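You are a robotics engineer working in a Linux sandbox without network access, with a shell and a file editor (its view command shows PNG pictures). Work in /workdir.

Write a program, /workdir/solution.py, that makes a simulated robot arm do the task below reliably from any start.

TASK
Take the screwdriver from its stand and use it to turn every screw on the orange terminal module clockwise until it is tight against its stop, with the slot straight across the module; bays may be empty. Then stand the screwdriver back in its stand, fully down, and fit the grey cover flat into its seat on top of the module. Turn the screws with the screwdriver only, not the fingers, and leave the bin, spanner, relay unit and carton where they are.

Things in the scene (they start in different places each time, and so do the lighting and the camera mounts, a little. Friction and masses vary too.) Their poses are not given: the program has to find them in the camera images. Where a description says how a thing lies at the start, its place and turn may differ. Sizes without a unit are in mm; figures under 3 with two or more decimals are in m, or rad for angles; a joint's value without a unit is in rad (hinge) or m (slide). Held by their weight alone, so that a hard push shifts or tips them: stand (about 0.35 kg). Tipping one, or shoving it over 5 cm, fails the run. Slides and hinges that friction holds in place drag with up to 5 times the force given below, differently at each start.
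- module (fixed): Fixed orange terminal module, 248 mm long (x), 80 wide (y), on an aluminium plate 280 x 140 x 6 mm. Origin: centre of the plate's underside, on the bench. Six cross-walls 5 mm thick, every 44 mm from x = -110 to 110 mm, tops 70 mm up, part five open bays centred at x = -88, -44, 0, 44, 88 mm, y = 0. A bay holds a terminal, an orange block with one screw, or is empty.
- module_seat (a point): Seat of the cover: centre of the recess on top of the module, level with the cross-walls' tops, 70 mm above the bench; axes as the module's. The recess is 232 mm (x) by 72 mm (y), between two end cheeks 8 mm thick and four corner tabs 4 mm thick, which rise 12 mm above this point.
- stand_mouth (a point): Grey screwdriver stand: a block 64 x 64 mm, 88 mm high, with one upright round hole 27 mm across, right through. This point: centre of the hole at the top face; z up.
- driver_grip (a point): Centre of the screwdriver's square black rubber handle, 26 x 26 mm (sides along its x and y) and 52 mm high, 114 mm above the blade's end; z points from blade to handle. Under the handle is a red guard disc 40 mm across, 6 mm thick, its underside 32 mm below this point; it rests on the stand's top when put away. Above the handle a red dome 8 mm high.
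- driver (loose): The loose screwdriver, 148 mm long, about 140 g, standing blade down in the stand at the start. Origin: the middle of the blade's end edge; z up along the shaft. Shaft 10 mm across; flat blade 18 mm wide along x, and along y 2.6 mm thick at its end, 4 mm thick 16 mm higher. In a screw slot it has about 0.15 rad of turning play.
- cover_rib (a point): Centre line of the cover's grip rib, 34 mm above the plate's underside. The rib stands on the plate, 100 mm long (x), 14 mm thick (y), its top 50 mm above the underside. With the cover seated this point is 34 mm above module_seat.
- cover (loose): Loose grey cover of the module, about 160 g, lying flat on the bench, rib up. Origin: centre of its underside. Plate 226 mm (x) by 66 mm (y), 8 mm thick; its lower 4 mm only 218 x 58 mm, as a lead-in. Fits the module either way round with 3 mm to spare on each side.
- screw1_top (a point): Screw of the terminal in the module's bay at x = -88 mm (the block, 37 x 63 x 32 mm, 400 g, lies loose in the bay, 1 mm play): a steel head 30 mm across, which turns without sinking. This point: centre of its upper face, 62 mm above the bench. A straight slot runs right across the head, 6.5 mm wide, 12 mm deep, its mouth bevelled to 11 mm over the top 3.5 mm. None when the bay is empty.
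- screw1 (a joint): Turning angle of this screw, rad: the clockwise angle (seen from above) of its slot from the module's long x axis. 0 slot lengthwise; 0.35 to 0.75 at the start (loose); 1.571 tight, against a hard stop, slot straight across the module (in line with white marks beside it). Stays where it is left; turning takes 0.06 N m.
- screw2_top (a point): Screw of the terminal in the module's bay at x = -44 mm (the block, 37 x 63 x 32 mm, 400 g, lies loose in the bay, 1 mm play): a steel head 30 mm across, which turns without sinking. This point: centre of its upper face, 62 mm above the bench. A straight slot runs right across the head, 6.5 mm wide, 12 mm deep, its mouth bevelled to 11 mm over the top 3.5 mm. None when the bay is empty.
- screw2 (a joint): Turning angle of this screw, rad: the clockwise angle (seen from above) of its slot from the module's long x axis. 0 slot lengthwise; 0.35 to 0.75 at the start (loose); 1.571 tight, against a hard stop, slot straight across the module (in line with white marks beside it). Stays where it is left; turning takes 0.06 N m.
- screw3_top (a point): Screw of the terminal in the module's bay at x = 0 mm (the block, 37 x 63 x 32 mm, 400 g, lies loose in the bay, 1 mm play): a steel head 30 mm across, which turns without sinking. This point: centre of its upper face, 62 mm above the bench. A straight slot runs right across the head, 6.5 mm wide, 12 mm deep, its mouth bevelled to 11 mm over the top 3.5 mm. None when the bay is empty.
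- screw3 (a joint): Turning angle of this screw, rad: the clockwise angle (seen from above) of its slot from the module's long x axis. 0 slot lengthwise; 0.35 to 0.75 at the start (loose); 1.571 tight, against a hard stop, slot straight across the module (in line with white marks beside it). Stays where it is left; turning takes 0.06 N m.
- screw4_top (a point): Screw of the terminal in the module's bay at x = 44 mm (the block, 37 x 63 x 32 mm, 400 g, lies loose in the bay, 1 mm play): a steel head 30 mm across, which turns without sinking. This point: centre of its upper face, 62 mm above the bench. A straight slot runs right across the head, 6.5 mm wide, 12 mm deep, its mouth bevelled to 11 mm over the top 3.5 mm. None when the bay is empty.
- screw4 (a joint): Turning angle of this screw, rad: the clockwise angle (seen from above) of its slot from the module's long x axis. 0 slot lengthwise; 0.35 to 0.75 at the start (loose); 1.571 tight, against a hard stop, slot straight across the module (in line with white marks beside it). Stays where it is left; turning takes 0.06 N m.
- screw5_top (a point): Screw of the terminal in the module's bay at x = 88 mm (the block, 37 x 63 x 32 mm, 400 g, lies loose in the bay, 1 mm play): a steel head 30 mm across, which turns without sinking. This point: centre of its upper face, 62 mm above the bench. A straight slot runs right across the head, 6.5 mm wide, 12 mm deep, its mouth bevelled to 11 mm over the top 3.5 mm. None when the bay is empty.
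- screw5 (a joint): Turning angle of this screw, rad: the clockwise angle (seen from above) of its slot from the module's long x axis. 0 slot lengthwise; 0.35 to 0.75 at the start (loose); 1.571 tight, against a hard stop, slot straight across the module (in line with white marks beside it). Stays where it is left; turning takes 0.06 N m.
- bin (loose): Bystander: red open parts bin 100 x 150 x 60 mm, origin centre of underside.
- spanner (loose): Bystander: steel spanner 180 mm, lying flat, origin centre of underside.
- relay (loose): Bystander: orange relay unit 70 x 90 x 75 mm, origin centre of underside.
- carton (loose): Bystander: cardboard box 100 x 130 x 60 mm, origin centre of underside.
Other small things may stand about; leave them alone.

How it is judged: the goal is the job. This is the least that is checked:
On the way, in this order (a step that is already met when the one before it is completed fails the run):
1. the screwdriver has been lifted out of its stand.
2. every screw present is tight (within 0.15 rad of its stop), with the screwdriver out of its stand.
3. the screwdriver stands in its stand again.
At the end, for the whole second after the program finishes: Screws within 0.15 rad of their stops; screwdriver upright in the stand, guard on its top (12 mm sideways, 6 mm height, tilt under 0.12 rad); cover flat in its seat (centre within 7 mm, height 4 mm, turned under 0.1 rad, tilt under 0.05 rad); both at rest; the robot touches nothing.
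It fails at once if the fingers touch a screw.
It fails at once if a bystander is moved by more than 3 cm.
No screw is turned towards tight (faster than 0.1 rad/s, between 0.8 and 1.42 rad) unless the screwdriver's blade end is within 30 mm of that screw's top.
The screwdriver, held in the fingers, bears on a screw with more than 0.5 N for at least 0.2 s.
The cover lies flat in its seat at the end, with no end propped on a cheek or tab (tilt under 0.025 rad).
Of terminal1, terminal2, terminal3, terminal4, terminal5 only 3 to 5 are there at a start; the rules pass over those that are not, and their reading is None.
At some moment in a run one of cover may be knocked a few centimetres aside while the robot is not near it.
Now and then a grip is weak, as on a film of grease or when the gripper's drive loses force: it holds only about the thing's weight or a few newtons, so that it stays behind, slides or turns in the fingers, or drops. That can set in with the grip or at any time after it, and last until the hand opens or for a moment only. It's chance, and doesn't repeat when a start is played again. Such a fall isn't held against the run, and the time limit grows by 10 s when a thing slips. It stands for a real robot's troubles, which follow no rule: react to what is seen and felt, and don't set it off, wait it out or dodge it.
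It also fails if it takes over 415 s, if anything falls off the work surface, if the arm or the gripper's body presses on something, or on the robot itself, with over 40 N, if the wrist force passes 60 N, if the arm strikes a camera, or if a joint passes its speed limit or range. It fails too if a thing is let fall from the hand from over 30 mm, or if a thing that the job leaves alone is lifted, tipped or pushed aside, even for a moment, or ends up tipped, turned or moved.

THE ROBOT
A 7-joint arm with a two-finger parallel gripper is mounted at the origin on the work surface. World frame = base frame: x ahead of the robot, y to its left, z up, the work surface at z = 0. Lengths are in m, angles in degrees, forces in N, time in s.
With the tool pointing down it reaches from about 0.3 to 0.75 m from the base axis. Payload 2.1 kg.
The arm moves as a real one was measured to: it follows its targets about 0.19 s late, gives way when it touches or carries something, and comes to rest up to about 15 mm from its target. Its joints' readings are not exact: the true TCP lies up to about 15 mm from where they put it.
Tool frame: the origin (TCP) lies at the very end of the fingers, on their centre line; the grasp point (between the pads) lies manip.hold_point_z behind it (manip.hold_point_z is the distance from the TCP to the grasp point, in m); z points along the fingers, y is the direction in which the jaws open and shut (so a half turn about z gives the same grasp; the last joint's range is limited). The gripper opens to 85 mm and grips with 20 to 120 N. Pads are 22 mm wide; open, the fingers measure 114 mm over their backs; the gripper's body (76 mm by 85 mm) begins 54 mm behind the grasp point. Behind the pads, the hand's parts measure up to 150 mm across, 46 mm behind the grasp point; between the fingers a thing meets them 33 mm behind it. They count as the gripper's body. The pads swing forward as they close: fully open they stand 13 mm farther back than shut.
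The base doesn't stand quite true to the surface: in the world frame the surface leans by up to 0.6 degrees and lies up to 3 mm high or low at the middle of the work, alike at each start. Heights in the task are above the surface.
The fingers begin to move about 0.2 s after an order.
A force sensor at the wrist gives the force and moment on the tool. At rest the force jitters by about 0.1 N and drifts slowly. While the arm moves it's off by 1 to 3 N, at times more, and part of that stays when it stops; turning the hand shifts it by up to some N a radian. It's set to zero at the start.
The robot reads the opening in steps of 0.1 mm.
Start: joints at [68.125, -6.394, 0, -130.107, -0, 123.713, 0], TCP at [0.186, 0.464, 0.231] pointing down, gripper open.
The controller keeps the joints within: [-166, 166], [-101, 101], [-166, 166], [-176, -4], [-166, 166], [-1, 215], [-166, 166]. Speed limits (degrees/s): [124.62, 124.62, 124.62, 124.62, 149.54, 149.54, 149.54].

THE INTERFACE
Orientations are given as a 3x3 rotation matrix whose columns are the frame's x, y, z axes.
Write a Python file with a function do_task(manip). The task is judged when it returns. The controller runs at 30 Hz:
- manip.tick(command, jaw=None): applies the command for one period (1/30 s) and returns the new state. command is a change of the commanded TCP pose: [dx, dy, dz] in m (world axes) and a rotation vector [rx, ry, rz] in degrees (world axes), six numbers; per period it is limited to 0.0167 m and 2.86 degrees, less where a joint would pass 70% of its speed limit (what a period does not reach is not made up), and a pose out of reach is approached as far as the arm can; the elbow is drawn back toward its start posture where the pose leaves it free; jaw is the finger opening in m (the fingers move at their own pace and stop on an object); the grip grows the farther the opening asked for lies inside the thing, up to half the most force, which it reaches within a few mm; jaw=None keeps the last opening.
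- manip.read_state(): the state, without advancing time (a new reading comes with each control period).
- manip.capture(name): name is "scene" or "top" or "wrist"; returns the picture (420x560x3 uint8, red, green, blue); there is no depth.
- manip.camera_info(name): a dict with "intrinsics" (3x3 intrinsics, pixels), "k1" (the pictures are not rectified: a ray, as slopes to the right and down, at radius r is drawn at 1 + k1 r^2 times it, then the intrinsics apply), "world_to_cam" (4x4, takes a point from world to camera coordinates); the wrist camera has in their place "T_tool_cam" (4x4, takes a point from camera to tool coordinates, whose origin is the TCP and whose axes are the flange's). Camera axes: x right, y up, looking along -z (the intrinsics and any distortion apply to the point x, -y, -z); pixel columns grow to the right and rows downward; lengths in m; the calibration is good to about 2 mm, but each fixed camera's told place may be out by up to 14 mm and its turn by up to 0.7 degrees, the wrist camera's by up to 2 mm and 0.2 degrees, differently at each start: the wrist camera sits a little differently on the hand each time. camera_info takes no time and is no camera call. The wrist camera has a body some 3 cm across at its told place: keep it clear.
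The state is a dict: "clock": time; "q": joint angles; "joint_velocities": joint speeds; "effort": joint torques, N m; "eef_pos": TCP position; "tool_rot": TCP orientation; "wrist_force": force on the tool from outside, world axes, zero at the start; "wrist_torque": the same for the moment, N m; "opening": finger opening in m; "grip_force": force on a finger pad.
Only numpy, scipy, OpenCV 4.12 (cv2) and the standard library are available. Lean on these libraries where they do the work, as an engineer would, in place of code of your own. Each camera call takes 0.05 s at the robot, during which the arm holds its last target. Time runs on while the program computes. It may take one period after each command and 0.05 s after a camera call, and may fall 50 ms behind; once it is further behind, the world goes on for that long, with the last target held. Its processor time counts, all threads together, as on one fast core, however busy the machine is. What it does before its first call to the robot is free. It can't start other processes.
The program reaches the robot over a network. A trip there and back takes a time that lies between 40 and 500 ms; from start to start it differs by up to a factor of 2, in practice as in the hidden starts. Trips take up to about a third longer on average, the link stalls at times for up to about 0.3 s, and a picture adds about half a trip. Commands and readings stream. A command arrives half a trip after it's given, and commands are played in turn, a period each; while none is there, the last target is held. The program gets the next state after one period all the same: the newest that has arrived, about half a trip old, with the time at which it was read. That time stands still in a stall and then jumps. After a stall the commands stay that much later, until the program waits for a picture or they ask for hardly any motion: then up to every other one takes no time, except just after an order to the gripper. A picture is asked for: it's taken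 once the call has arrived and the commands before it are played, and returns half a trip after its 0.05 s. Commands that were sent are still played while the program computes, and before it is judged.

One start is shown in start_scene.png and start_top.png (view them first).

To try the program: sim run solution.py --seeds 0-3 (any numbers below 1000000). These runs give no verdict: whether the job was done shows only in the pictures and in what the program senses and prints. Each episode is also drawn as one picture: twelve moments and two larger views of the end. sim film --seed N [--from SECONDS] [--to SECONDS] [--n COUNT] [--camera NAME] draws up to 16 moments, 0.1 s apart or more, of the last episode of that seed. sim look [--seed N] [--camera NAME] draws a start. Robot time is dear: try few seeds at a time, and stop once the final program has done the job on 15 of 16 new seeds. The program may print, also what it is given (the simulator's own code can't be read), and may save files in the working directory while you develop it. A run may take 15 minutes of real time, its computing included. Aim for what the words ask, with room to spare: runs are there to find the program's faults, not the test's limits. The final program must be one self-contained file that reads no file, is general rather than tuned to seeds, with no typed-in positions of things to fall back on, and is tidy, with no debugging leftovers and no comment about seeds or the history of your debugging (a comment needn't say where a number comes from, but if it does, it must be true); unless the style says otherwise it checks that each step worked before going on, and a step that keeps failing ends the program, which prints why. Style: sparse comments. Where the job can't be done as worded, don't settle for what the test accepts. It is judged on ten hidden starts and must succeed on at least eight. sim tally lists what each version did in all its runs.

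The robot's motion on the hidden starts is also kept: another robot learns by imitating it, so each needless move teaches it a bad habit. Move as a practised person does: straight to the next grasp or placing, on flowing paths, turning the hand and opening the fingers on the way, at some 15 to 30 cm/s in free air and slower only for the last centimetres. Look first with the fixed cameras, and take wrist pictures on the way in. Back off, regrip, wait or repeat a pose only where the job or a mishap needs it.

View /workdir/start_scene.png

View /workdir/start_top.png

```bash
cd /workdir; ls -la; sim --help; for c in run film look tally; do sim $c --help; done; nproc; python3 -V
```

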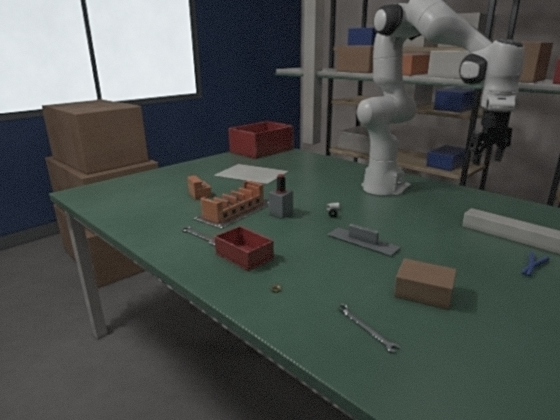

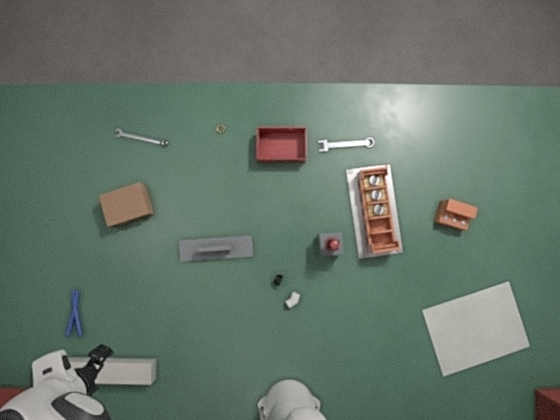

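```text
total 644
drwxr-xr-x  3 agent agent   4096 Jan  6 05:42 .
drwxr-xr-x 23 root  root    4096 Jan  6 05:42 ..
drwxr-xr-x  2 agent agent   4096 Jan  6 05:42 pics
-rw-r--r--  1 agent agent 318556 Jan  1  1970 start_scene.png
-rw-r--r--  1 agent agent 326240 Jan  1  1970 start_top.png
usage: sim [-h] {run,look,film,tally} ...

positional arguments:
  {run,look,film,tally}

options:
  -h, --help            show this help message and exit
usage: sim run [-h] [--seeds SEEDS] [--film] program

positional arguments:
  program

options:
  -h, --help     show this help message and exit
  --seeds SEEDS
  --film
usage: sim film [-h] [--seed SEED] [--from START] [--to STOP] [--n N]
                [--camera CAMERA]

options:
  -h, --help       show this help message and exit
  --seed SEED
  --from START
  --to STOP
  --n N
  --camera CAMERA
usage: sim look [-h] [--seed SEED] [--camera CAMERA]

options:
  -h, --help       show this help message and exit
  --seed SEED
  --camera CAMERA
usage: sim tally [-h] [program]

positional arguments:
  program

options:
  -h, --help  show this help message and exit
4
Python 3.13.15
```

```bash
cd /workdir; for s in 1 2 3 4 5 6; do sim look --seed $s --camera top; done; sim look --seed 1 --camera wrist; sim look --seed 1; ls -la pics; python3 -c "import matplotlib" ; pip list 2>/dev/null
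```

```text
picture: /workdir/pics/look_1.png
picture: /workdir/pics/look_2.png
picture: /workdir/pics/look_3.png
picture: /workdir/pics/look_4.png
picture: /workdir/pics/look_5.png
picture: /workdir/pics/look_6.png
picture: /workdir/pics/look_7.png
picture: /workdir/pics/look_8.png
total 2552
drwxr-xr-x 2 agent agent   4096 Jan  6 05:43 .
drwxr-xr-x 3 agent agent   4096 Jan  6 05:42 ..
-rw-r--r-- 1 agent agent 320533 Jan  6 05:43 look_1.png
-rw-r--r-- 1 agent agent 326080 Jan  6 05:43 look_2.png
-rw-r--r-- 1 agent agent 326502 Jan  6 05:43 look_3.png
-rw-r--r-- 1 agent agent 323360 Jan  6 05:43 look_4.png
-rw-r--r-- 1 agent agent 329445 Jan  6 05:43 look_5.png
-rw-r--r-- 1 agent agent 323276 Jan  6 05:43 look_6.png
-rw-r--r-- 1 agent agent 328103 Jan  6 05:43 look_7.png
-rw-r--r-- 1 agent agent 315383 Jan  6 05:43 look_8.png
Traceback (most recent call last):
  File "<string>", line 1, in <module>
    import matplotlib
ModuleNotFoundError: No module named 'matplotlib'
```

```bash
cd /workdir; mkdir -p d; python3 -c "
import cv2,numpy as np
I=[cv2.imread(f'pics/look_{i}.png') for i in range(1,9)]
print([i.shape for i in I])
cv2.imwrite('d/m.png',np.vstack([np.hstack(I[0:3]),np.hstack(I[3:6]),np.hstack(I[6:8]+[I[7]*0])]))"; python3 -c "import scipy,numpy;print(scipy.__version__,numpy.__version__)"
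```

View /workdir/d/m.png

```text
[(420, 560, 3), (420, 560, 3), (420, 560, 3), (420, 560, 3), (420, 560, 3), (420, 560, 3), (420, 560, 3), (420, 560, 3)]
1.16.1 2.3.5
```

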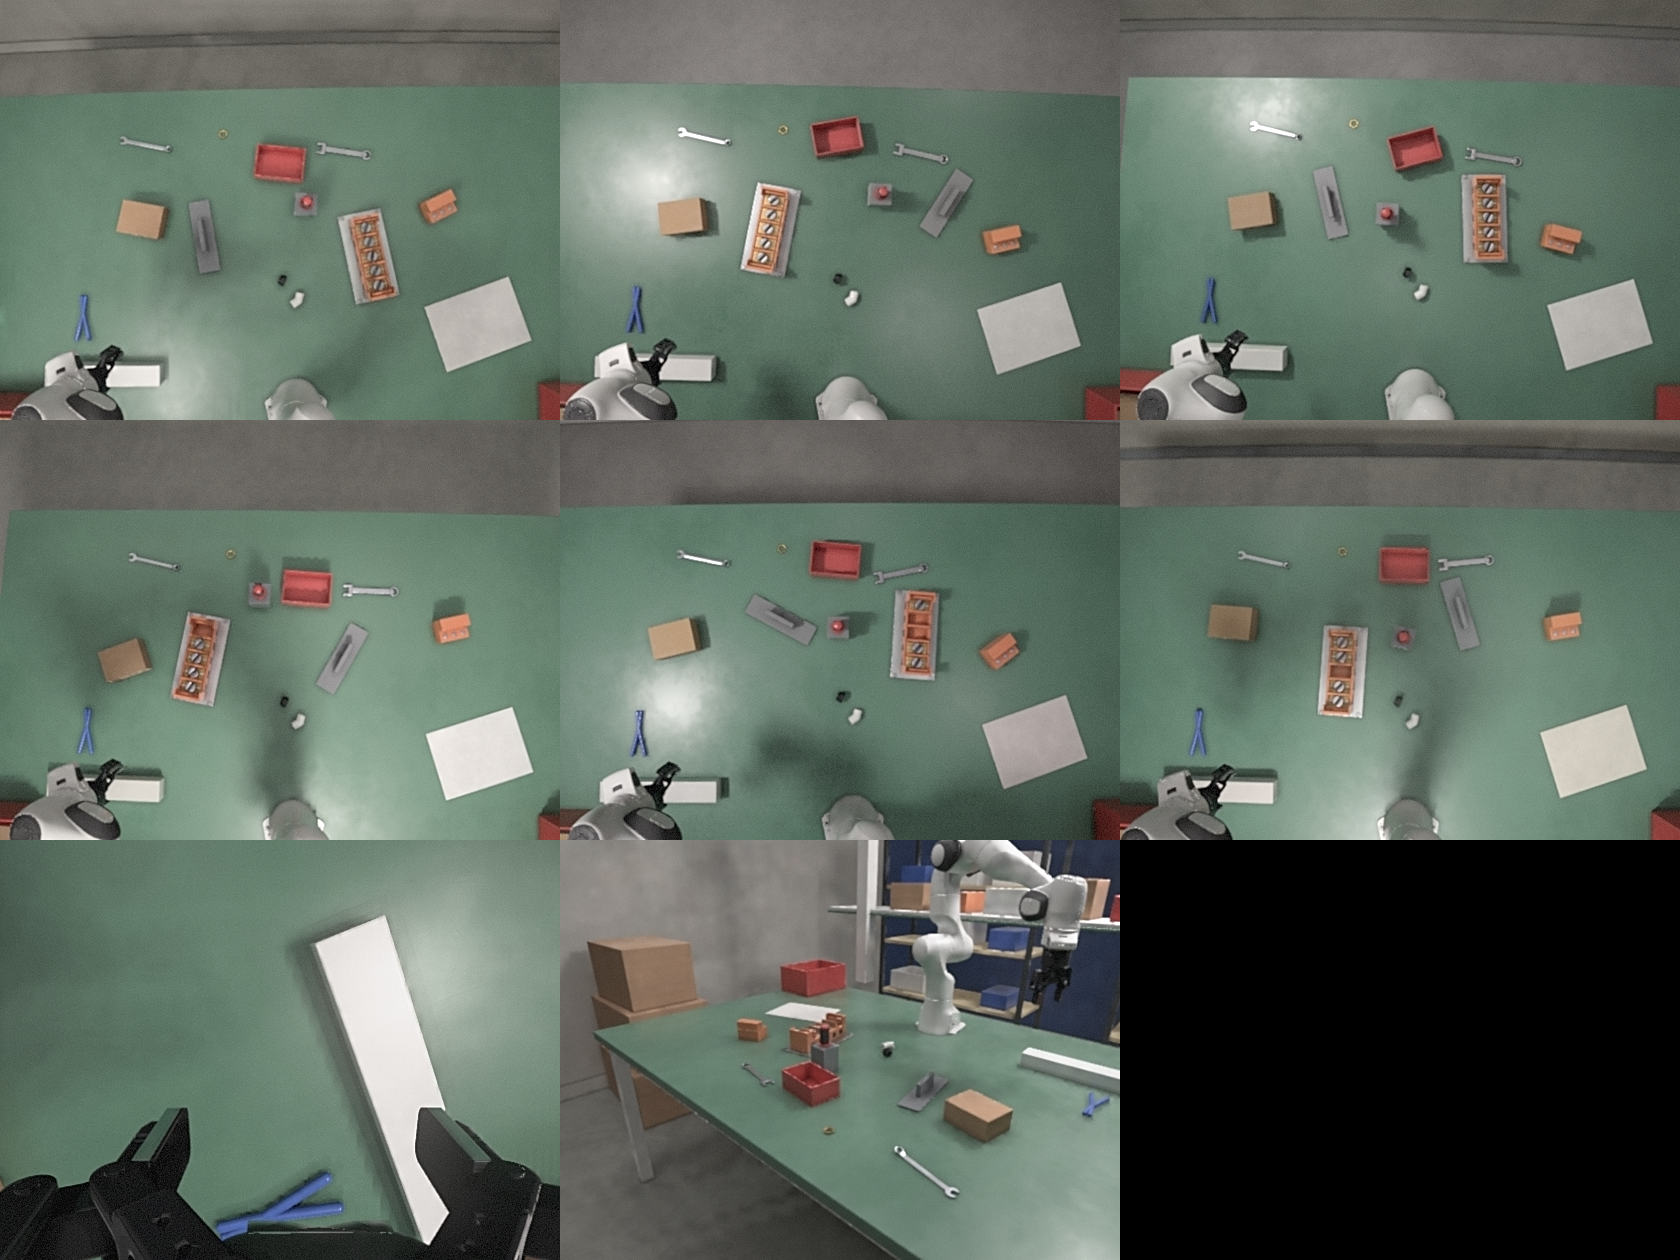

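```bash
cd /workdir; cat > probe0.py <<'E'
import numpy as np,pickle,time,os
def do_task(m):
    np.set_printoptions(precision=4,suppress=True)
    s=m.read_state()
    d={'s':s}
    for c in ('top','scene','wrist'):
        d[c]=m.capture(c); d[c+'_i']=m.camera_info(c)
        print(c,m.read_state()['clock'])
    n=len([f for f in os.listdir('/workdir/d') if f.startswith('start')])
    pickle.dump(d,open(f'/workdir/d/start{time.time():.3f}.pk','wb'))
    if n==0:
        print(s,m.hold_point_z,[a for a in dir(m) if a[0]!='_'])
        for c in ('top','scene','wrist'): print(d[c+'_i'])
    print([round(m.tick([0]*6)['clock'],3) for i in range(8)])
E
time sim run probe0.py --seeds 0-11; ls d
```

```text
seed 0: ran (3.68 s)
  peaks (forces smoothed over 0.04 s; joint_speed as a share of its limit): {'wrist_N': 0.06, 'joint_speed': 0.0}
  printed:
    top 0.4417
    scene 1.05
    wrist 1.7167
    [1.75, 1.767, 1.8, 1.85, 1.883, 1.908, 1.942, 1.983]
seed 1: ran (2.98 s)
  peaks (forces smoothed over 0.04 s; joint_speed as a share of its limit): {'wrist_N': 0.06, 'joint_speed': 0.0}
  printed:
    top 0.2917
    scene 0.725
    wrist 1.1417
    {'clock': 0.0, 'q': array([  68.1248,   -6.4413,    0.0001, -130.0848,    0.0001,  123.7178,
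             -0.0002]), 'joint_velocities': array([-0.1099,  0.0117,  0.1428,  0.1302,  0.0898,  0.055 ,  0.0504]), 'effort': array([ -0.147 , -26.0112,  -0.2447,  22.2891,   0.6029,   2.3874,
            -0.0354]), 'eef_pos': array([0.1864, 0.4643, 0.2319]), 'tool_rot': array([[ 0.3726,  0.928 ,  0.0005],
           [ 0.928 , -0.3726,  0.0012],
           [ 0.0013, -0.    , -1.    ]]), 'wrist_force': array([0., 0., 0.]), 'wrist_torque': array([ 0.0056, -0.0129,  0.0038]), 'grip_force': 0.0, 'opening': 0.085347} 0.0187 ['PlanningError', 'camera_info', 'capture', 'hold_point_z', 'read_state', 'tick']
    {'intrinsics': array([[394.3172,   0.    , 284.1455],
           [  0.    , 394.3172, 201.1998],
           [  0.    ,   0.    ,   1.    ]]), 'k1': -0.05121397600963328, 'world_to_cam': array([[-0.0202, -0.9998, -0.0096,  0.0515],
           [ 0.9947, -0.021 ,  0.101 , -0.603 ],
           [-0.1012, -0.0075,  0.9948, -1.1941],
           [ 0.    ,  0.    ,  0.    ,  1.    ]])}
    {'intrinsics': array([[405.2508,   0.    , 285.2117],
           [  0.    , 405.2508, 211.3545],
           [  0.    ,   0.    ,   1.    ]]), 'k1': -0.018762413586276897, 'world_to_cam': array([[-0.6837,  0.7296,  0.0131,  0.3845],
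           [-0.2724, -0.2719,  0.923 ,  0.1036],
           [ 0.677 ,  0.6275,  0.3846, -1.694 ],
           [ 0.    ,  0.    ,  0.    ,  1.    ]])}
    {'intrinsics': array([[378.9161,   0.    , 281.1907],
           [  0.    , 378.9161, 204.7424],
           [  0.    ,   0.    ,   1.    ]]), 'k1': 0.011788676562113107, 'T_tool_cam': array([[-0.0008, -0.9625, -0.2712, -0.0684],
           [-1.    ,  0.0006,  0.0007,  0.0082],
           [-0.0005,  0.2712, -0.9625, -0.1431],
           [ 0.    ,  0.    ,  0.    ,  1.    ]])}
    [1.175, 1.208, 1.242, 1.283, 1.308, 1.35, 1.375, 1.408]
seed 2: ran (3.51 s)
  peaks (forces smoothed over 0.04 s; joint_speed as a share of its limit): {'wrist_N': 0.06, 'joint_speed': 0.0}
  printed:
    top 0.4
    scene 0.9917
    wrist 1.5833
    [1.617, 1.65, 1.683, 1.717, 1.75, 1.783, 1.808, 1.842]
seed 3: ran (3.51 s)
  peaks (forces smoothed over 0.04 s; joint_speed as a share of its limit): {'wrist_N': 0.06, 'joint_speed': 0.0}
  printed:
    top 0.3917
    scene 0.9833
    wrist 1.55
    [1.6, 1.633, 1.667, 1.692, 1.725, 1.758, 1.8, 1.833]
seed 4: ran (3.22 s)
  peaks (forces smoothed over 0.04 s; joint_speed as a share of its limit): {'wrist_N': 0.06, 'joint_speed': 0.0}
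  printed:
    top 0.3583
    scene 0.8583
    wrist 1.3417
    [1.367, 1.408, 1.433, 1.475, 1.508, 1.542, 1.575, 1.608]
seed 5: ran (3.51 s)
  peaks (forces smoothed over 0.04 s; joint_speed as a share of its limit): {'wrist_N': 0.06, 'joint_speed': 0.0}
  printed:
    top 0.4167
    scene 0.975
    wrist 1.575
    [1.608, 1.633, 1.667, 1.708, 1.725, 1.775, 1.808, 1.833]
seed 6: ran (2.96 s)
  peaks (forces smoothed over 0.04 s; joint_speed as a share of its limit): {'wrist_N': 0.06, 'joint_speed': 0.0}
  printed:
    top 0.2917
    scene 0.7083
    wrist 1.1333
    [1.167, 1.2, 1.225, 1.275, 1.3, 1.333, 1.367, 1.4]
seed 7: ran (2.92 s)
  peaks (forces smoothed over 0.04 s; joint_speed as a share of its limit): {'wrist_N': 0.06, 'joint_speed': 0.0}
  printed:
    top 0.2833
    scene 0.6917
    wrist 1.0917
    [1.125, 1.158, 1.192, 1.225, 1.258, 1.292, 1.325, 1.358]
seed 8: ran (3.46 s)
  peaks (forces smoothed over 0.04 s; joint_speed as a share of its limit): {'wrist_N': 0.06, 'joint_speed': 0.0}
  printed:
    top 0.425
    scene 0.9917
    wrist 1.5417
    [1.567, 1.608, 1.642, 1.675, 1.708, 1.717, 1.775, 1.808]
seed 9: ran (3.0 s)
  peaks (forces smoothed over 0.04 s; joint_speed as a share of its limit): {'wrist_N': 0.06, 'joint_speed': 0.0}
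  printed:
    top 0.3083
    scene 0.725
    wrist 1.175
    [1.208, 1.242, 1.275, 1.3, 1.342, 1.375, 1.408, 1.433]
seed 10: ran (3.28 s)
  peaks (forces smoothed over 0.04 s; joint_speed as a share of its limit): {'wrist_N': 0.06, 'joint_speed': 0.0}
  printed:
    top 0.3333
    scene 0.8167
    wrist 1.4083
    [1.442, 1.475, 1.508, 1.542, 1.567, 1.608, 1.642, 1.675]
seed 11: ran (3.4 s)
  peaks (forces smoothed over 0.04 s; joint_speed as a share of its limit): {'wrist_N': 0.06, 'joint_speed': 0.0}
  printed:
    top 0.3917
    scene 0.9167
    wrist 1.4833
    [1.508, 1.558, 1.592, 1.608, 1.65, 1.683, 1.717, 1.758]
seed 0 drawn, picture: /workdir/pics/film_12_0.png
seed 1 drawn, picture: /workdir/pics/film_12_1.png
seed 2 drawn, picture: /workdir/pics/film_12_2.png
seed 3 drawn, picture: /workdir/pics/film_12_3.png
seed 4 drawn, picture: /workdir/pics/film_12_4.png
seed 5 drawn, picture: /workdir/pics/film_12_5.png
seed 6 drawn, picture: /workdir/pics/film_12_6.png
seed 7 drawn, picture: /workdir/pics/film_12_7.png
seed 8 drawn, picture: /workdir/pics/film_12_8.png
seed 9 drawn, picture: /workdir/pics/film_12_9.png
seed 10 drawn, picture: /workdir/pics/film_12_10.png
seed 11 drawn, picture: /workdir/pics/film_12_11.png
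12 run
m.png
start1799214236.640.pk
start1799214237.078.pk
start1799214237.211.pk
start1799214239.161.pk
start1799214245.780.pk
start1799214246.294.pk
start1799214246.366.pk
start1799214249.808.pk
start1799214256.315.pk
start1799214256.419.pk
start1799214256.694.pk
start1799214260.364.pk

real	0m41.293s
user	0m0.041s
sys	0m0.011s
```

```bash
cd /workdir; cat > v.py <<'E'
import pickle,glob,cv2,numpy as np
D=[pickle.load(open(f,'rb')) for f in sorted(glob.glob('d/start*.pk'))]
T=[cv2.resize(d['top'][100:310,150:430,::-1],None,fx=2,fy=2,interpolation=cv2.INTER_CUBIC) for d in D]
cv2.imwrite('d/m.png',np.vstack([np.hstack(T[i:i+3]) for i in range(0,12,3)]))
T=[cv2.resize(d['scene'][140:290,160:440,::-1],None,fx=2,fy=2,interpolation=cv2.INTER_CUBIC) for d in D]
cv2.imwrite('d/m2.png',np.vstack([np.hstack(T[i:i+3]) for i in range(0,12,3)]))
np.set_printoptions(precision=4,suppress=True)
for d in D: print(np.linalg.inv(d['top_i']['world_to_cam'])[:3,3],np.linalg.inv(d['scene_i']['world_to_cam'])[:3,3],d['wrist_i']['T_tool_cam'][:3,3],d['wrist_i']['T_tool_cam'][:3,2],d['wrist_i']['intrinsics'][0,0])
E
python3 v.py
```

View /workdir/d/m.png

View /workdir/d/m2.png

```text
[0.48   0.0298 1.2493] [1.438  0.8107 0.5509] [-0.0684  0.0082 -0.1431] [-0.2712  0.0007 -0.9625] 378.9161214010401
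[0.4983 0.0424 1.2651] [1.4475 0.8459 0.5723] [-0.0684  0.0082 -0.1431] [-0.2712  0.0007 -0.9625] 378.9161214010401
[0.5114 0.0269 1.262 ] [1.45   0.8309 0.575 ] [-0.0684  0.0082 -0.1431] [-0.2712  0.0007 -0.9625] 378.9161214010401
[0.5082 0.0166 1.2338] [1.4315 0.8319 0.5954] [-0.0684  0.0082 -0.1431] [-0.2712  0.0007 -0.9625] 378.9161214010401
[0.4841 0.0164 1.2468] [1.4458 0.8534 0.582 ] [-0.0684  0.0082 -0.1431] [-0.2712  0.0007 -0.9625] 378.9161214010401
[0.5192 0.0145 1.2458] [1.4353 0.8311 0.5873] [-0.0684  0.0082 -0.1431] [-0.2712  0.0007 -0.9625] 378.9161214010401
[0.4958 0.0385 1.2379] [1.4417 0.824  0.5794] [-0.0684  0.0082 -0.1431] [-0.2712  0.0007 -0.9625] 378.9161214010401
[0.477  0.0168 1.2341] [1.4215 0.8231 0.5525] [-0.0684  0.0082 -0.1431] [-0.2712  0.0007 -0.9625] 378.9161214010401
[0.5005 0.0313 1.2572] [1.434  0.8433 0.5644] [-0.0684  0.0082 -0.1431] [-0.2712  0.0007 -0.9625] 378.9161214010401
[0.5153 0.0319 1.2523] [1.4679 0.8353 0.5512] [-0.0684  0.0082 -0.1431] [-0.2712  0.0007 -0.9625] 378.9161214010401
[0.5225 0.0149 1.2592] [1.4348 0.8442 0.5776] [-0.0684  0.0082 -0.1431] [-0.2712  0.0007 -0.9625] 378.9161214010401
[0.4877 0.0192 1.2624] [1.4247 0.8505 0.5744] [-0.0684  0.0082 -0.1431] [-0.2712  0.0007 -0.9625] 378.9161214010401
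```

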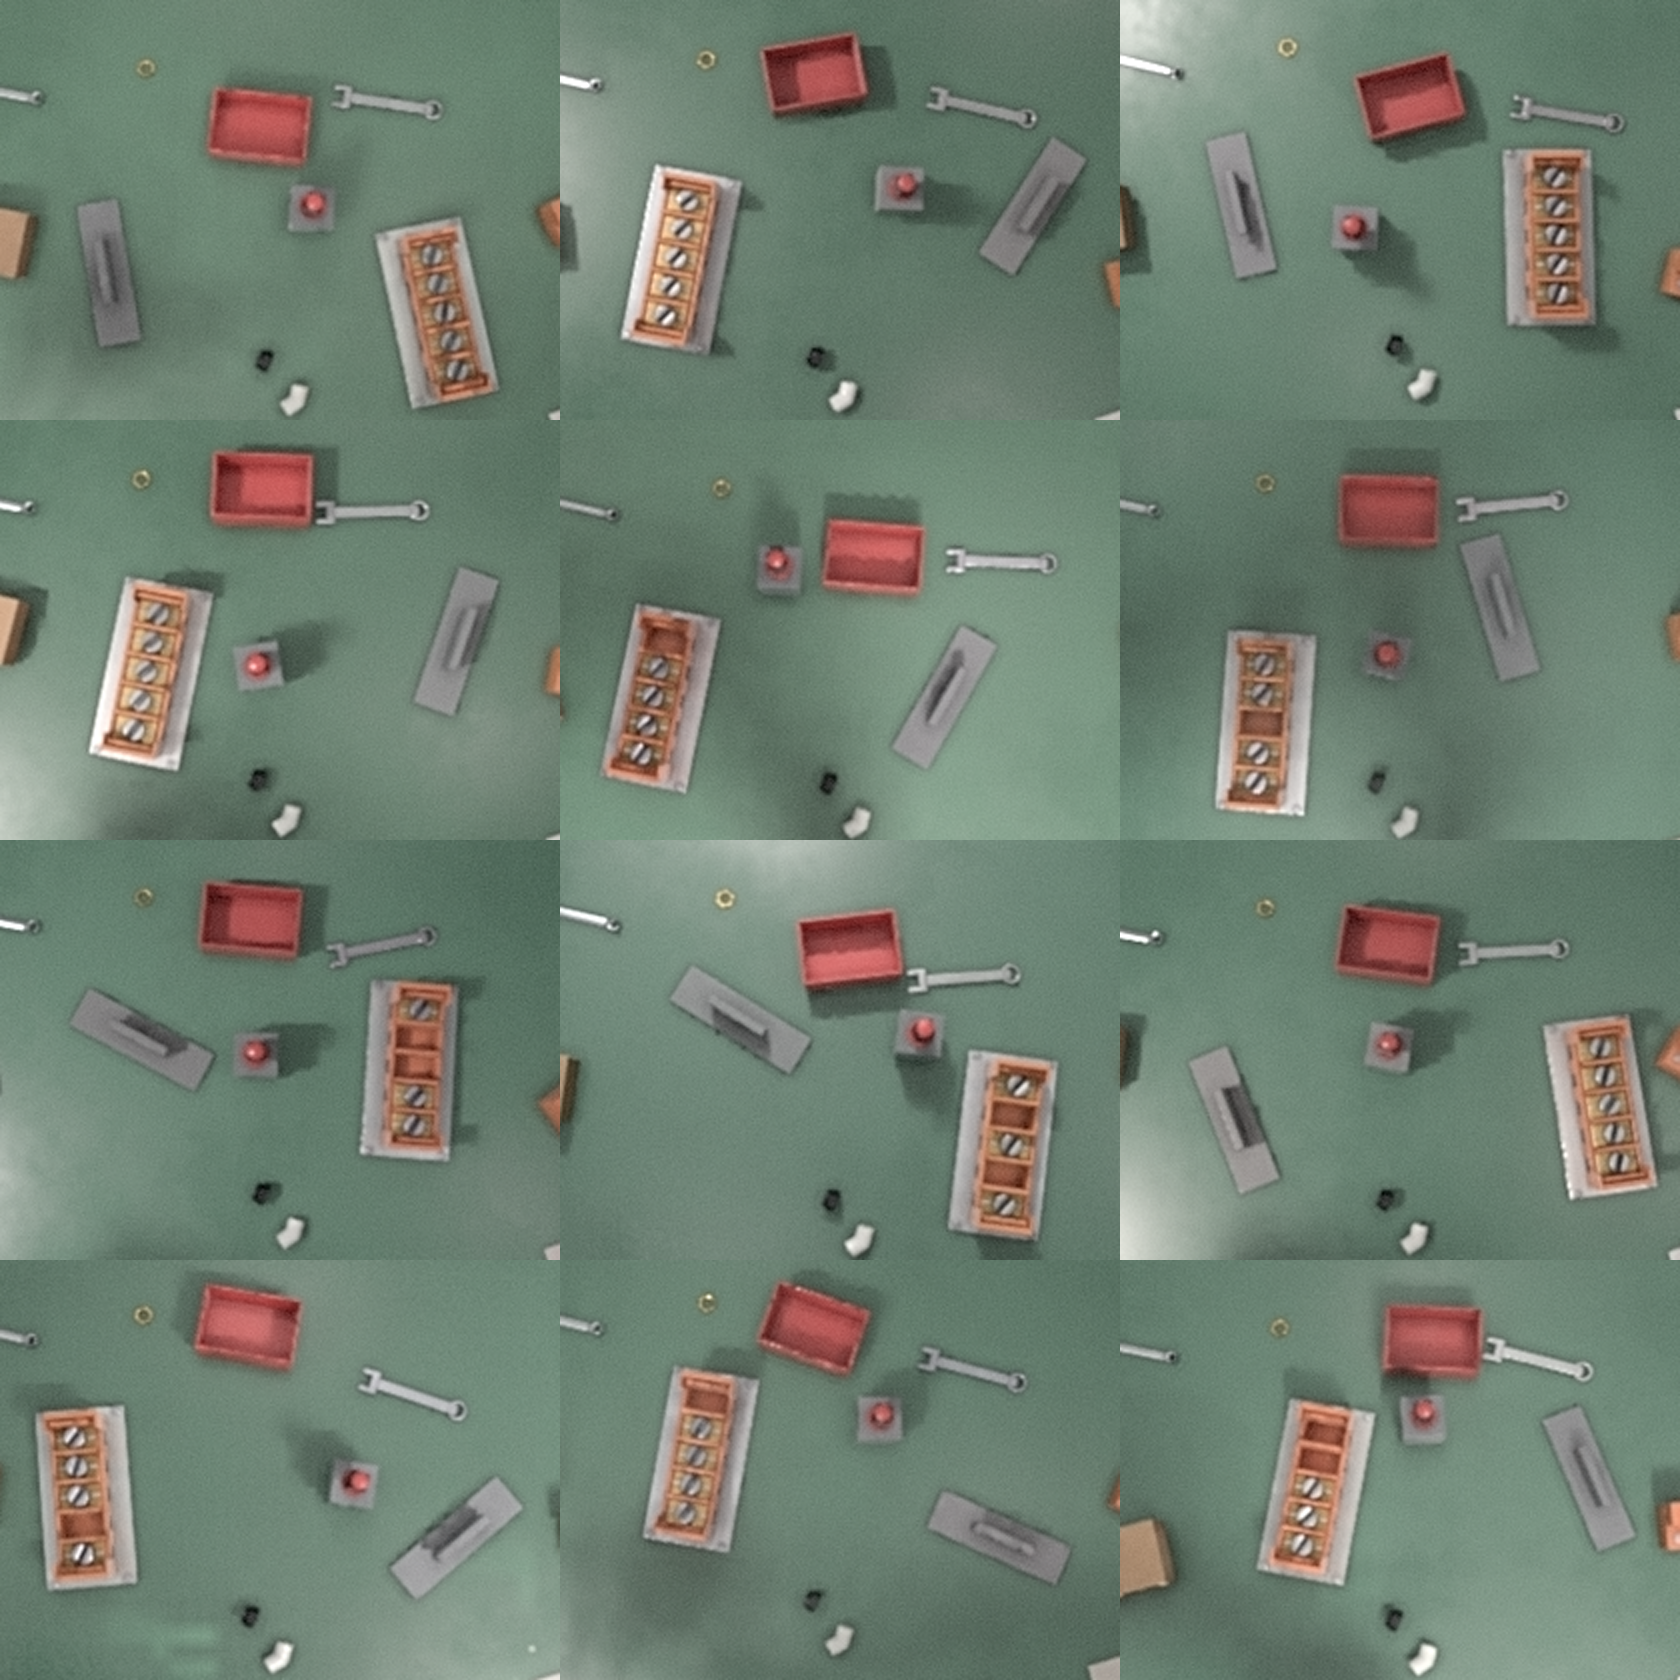

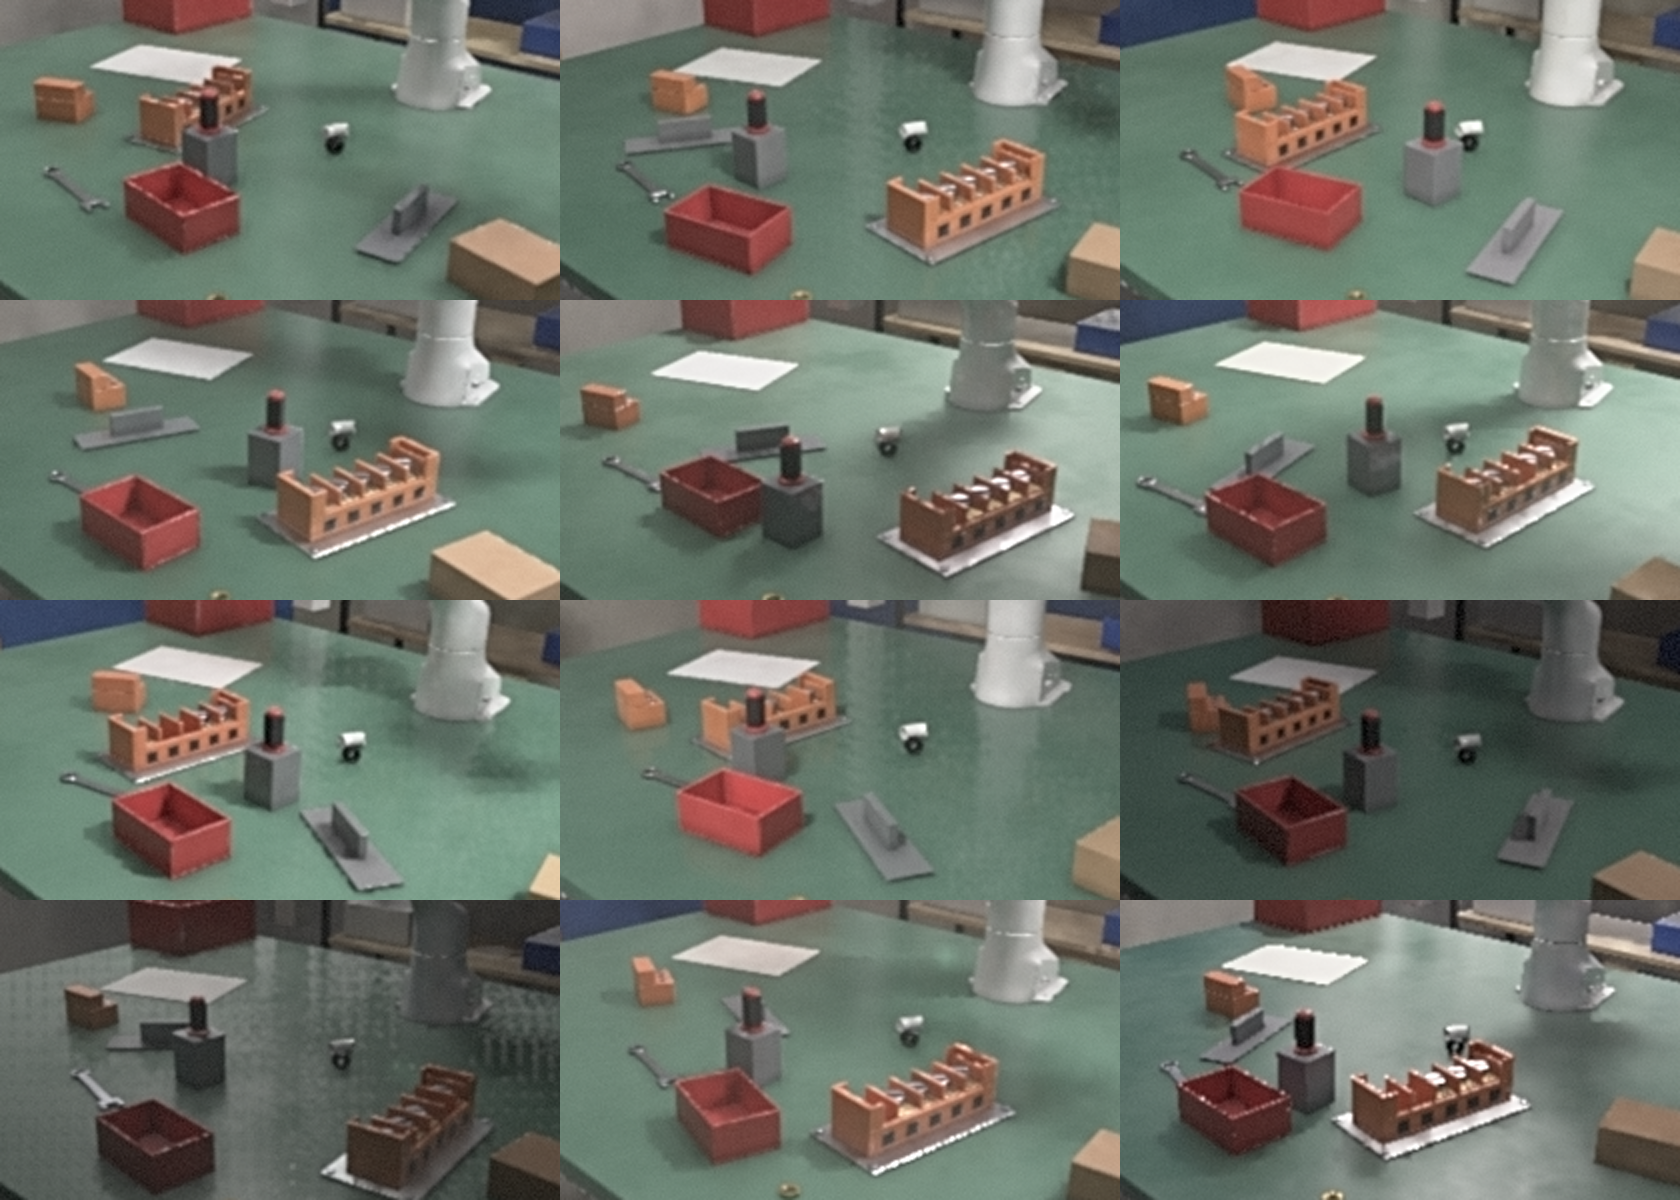

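```bash
cd /workdir; cat > base.py <<'E'
import numpy as np, cv2
from scipy.spatial.transform import Rotation
from scipy.optimize import least_squares
cv2.setNumThreads(1)
def rz(a):
    c, s = np.cos(a), np.sin(a)
    return np.array([[c, -s, 0], [s, c, 0], [0, 0, 1.0]])
def down(yaw):
    return rz(yaw) @ np.diag([1.0, -1, -1])
def pose(R, p):
    T = np.eye(4); T[:3, :3] = R; T[:3, 3] = p
    return T
class View:
    def __init__(self, img, info, state=None):
        self.img = img
        self.K, self.k1 = np.array(info["intrinsics"]), info["k1"]
        if state is None:
            T = np.linalg.inv(info["world_to_cam"])
        else:
            self.tool = pose(state["tool_rot"], state["eef_pos"])
            T = self.tool @ np.array(info["T_tool_cam"])
        self.R, self.c = T[:3, :3] * [1, -1, -1], T[:3, 3]
    def project(self, P):
        q = (np.asarray(P) - self.c) @ self.R
        n = q[..., :2] / np.maximum(q[..., 2:], 1e-3)
        n = n * (1 + self.k1 * np.minimum((n * n).sum(-1, keepdims=True), 2))
        return n * self.K[[0, 1], [0, 1]] + self.K[:2, 2]
    def ortho(self, centre, z, size, res, yaw=0.0):
        nx, ny = int(size[0] / res) | 1, int(size[1] / res) | 1
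        u, v = np.meshgrid((np.arange(nx) - nx // 2) * res, (np.arange(ny) - ny // 2) * res)
        P = np.dstack([u, v, 0 * u]) @ rz(yaw).T + [centre[0], centre[1], z]
        return cv2.remap(self.img, self.project(P).astype(np.float32), None, cv2.INTER_LINEAR), P
E
cat > v.py <<'E'
import pickle,glob,cv2,numpy as np
from base import *
D=[pickle.load(open(f,'rb')) for f in sorted(glob.glob('d/start*.pk'))]
T=[];U=[]
for d in D:
    v=View(d['top'],d['top_i'])
    o,P=v.ortho((.52,0),.008,(.6,1.0),.003)
    f=np.log(cv2.GaussianBlur(o,(0,0),1).astype(np.float32)+8)
    a=f[...,1]-f[...,0]; b=f[...,1]-f[...,2]
    T.append(np.clip(np.dstack([a*300+128]*3),0,255).astype(np.uint8).transpose(1,0,2)[::-1,::-1])
    U.append(np.clip(np.dstack([b*200+128]*3),0,255).astype(np.uint8).transpose(1,0,2)[::-1,::-1])
    print(np.median(a),np.median(b))
T+=U
cv2.imwrite('d/m.png',np.vstack([np.hstack(T[i:i+4]) for i in range(0,24,4)]))
E
python3 v.py
```

View /workdir/d/m.png

```text
0.18232155 0.13353157
0.17788696 0.12228966
0.1925931 0.12419033
0.16963673 0.1228981
0.18232155 0.13005304
0.18094301 0.116864204
0.1941557 0.11905956
0.18088388 0.1070981
0.18081856 0.11778307
0.17840767 0.114192486
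0.17788696 0.11506939
0.18094301 0.11607218
```

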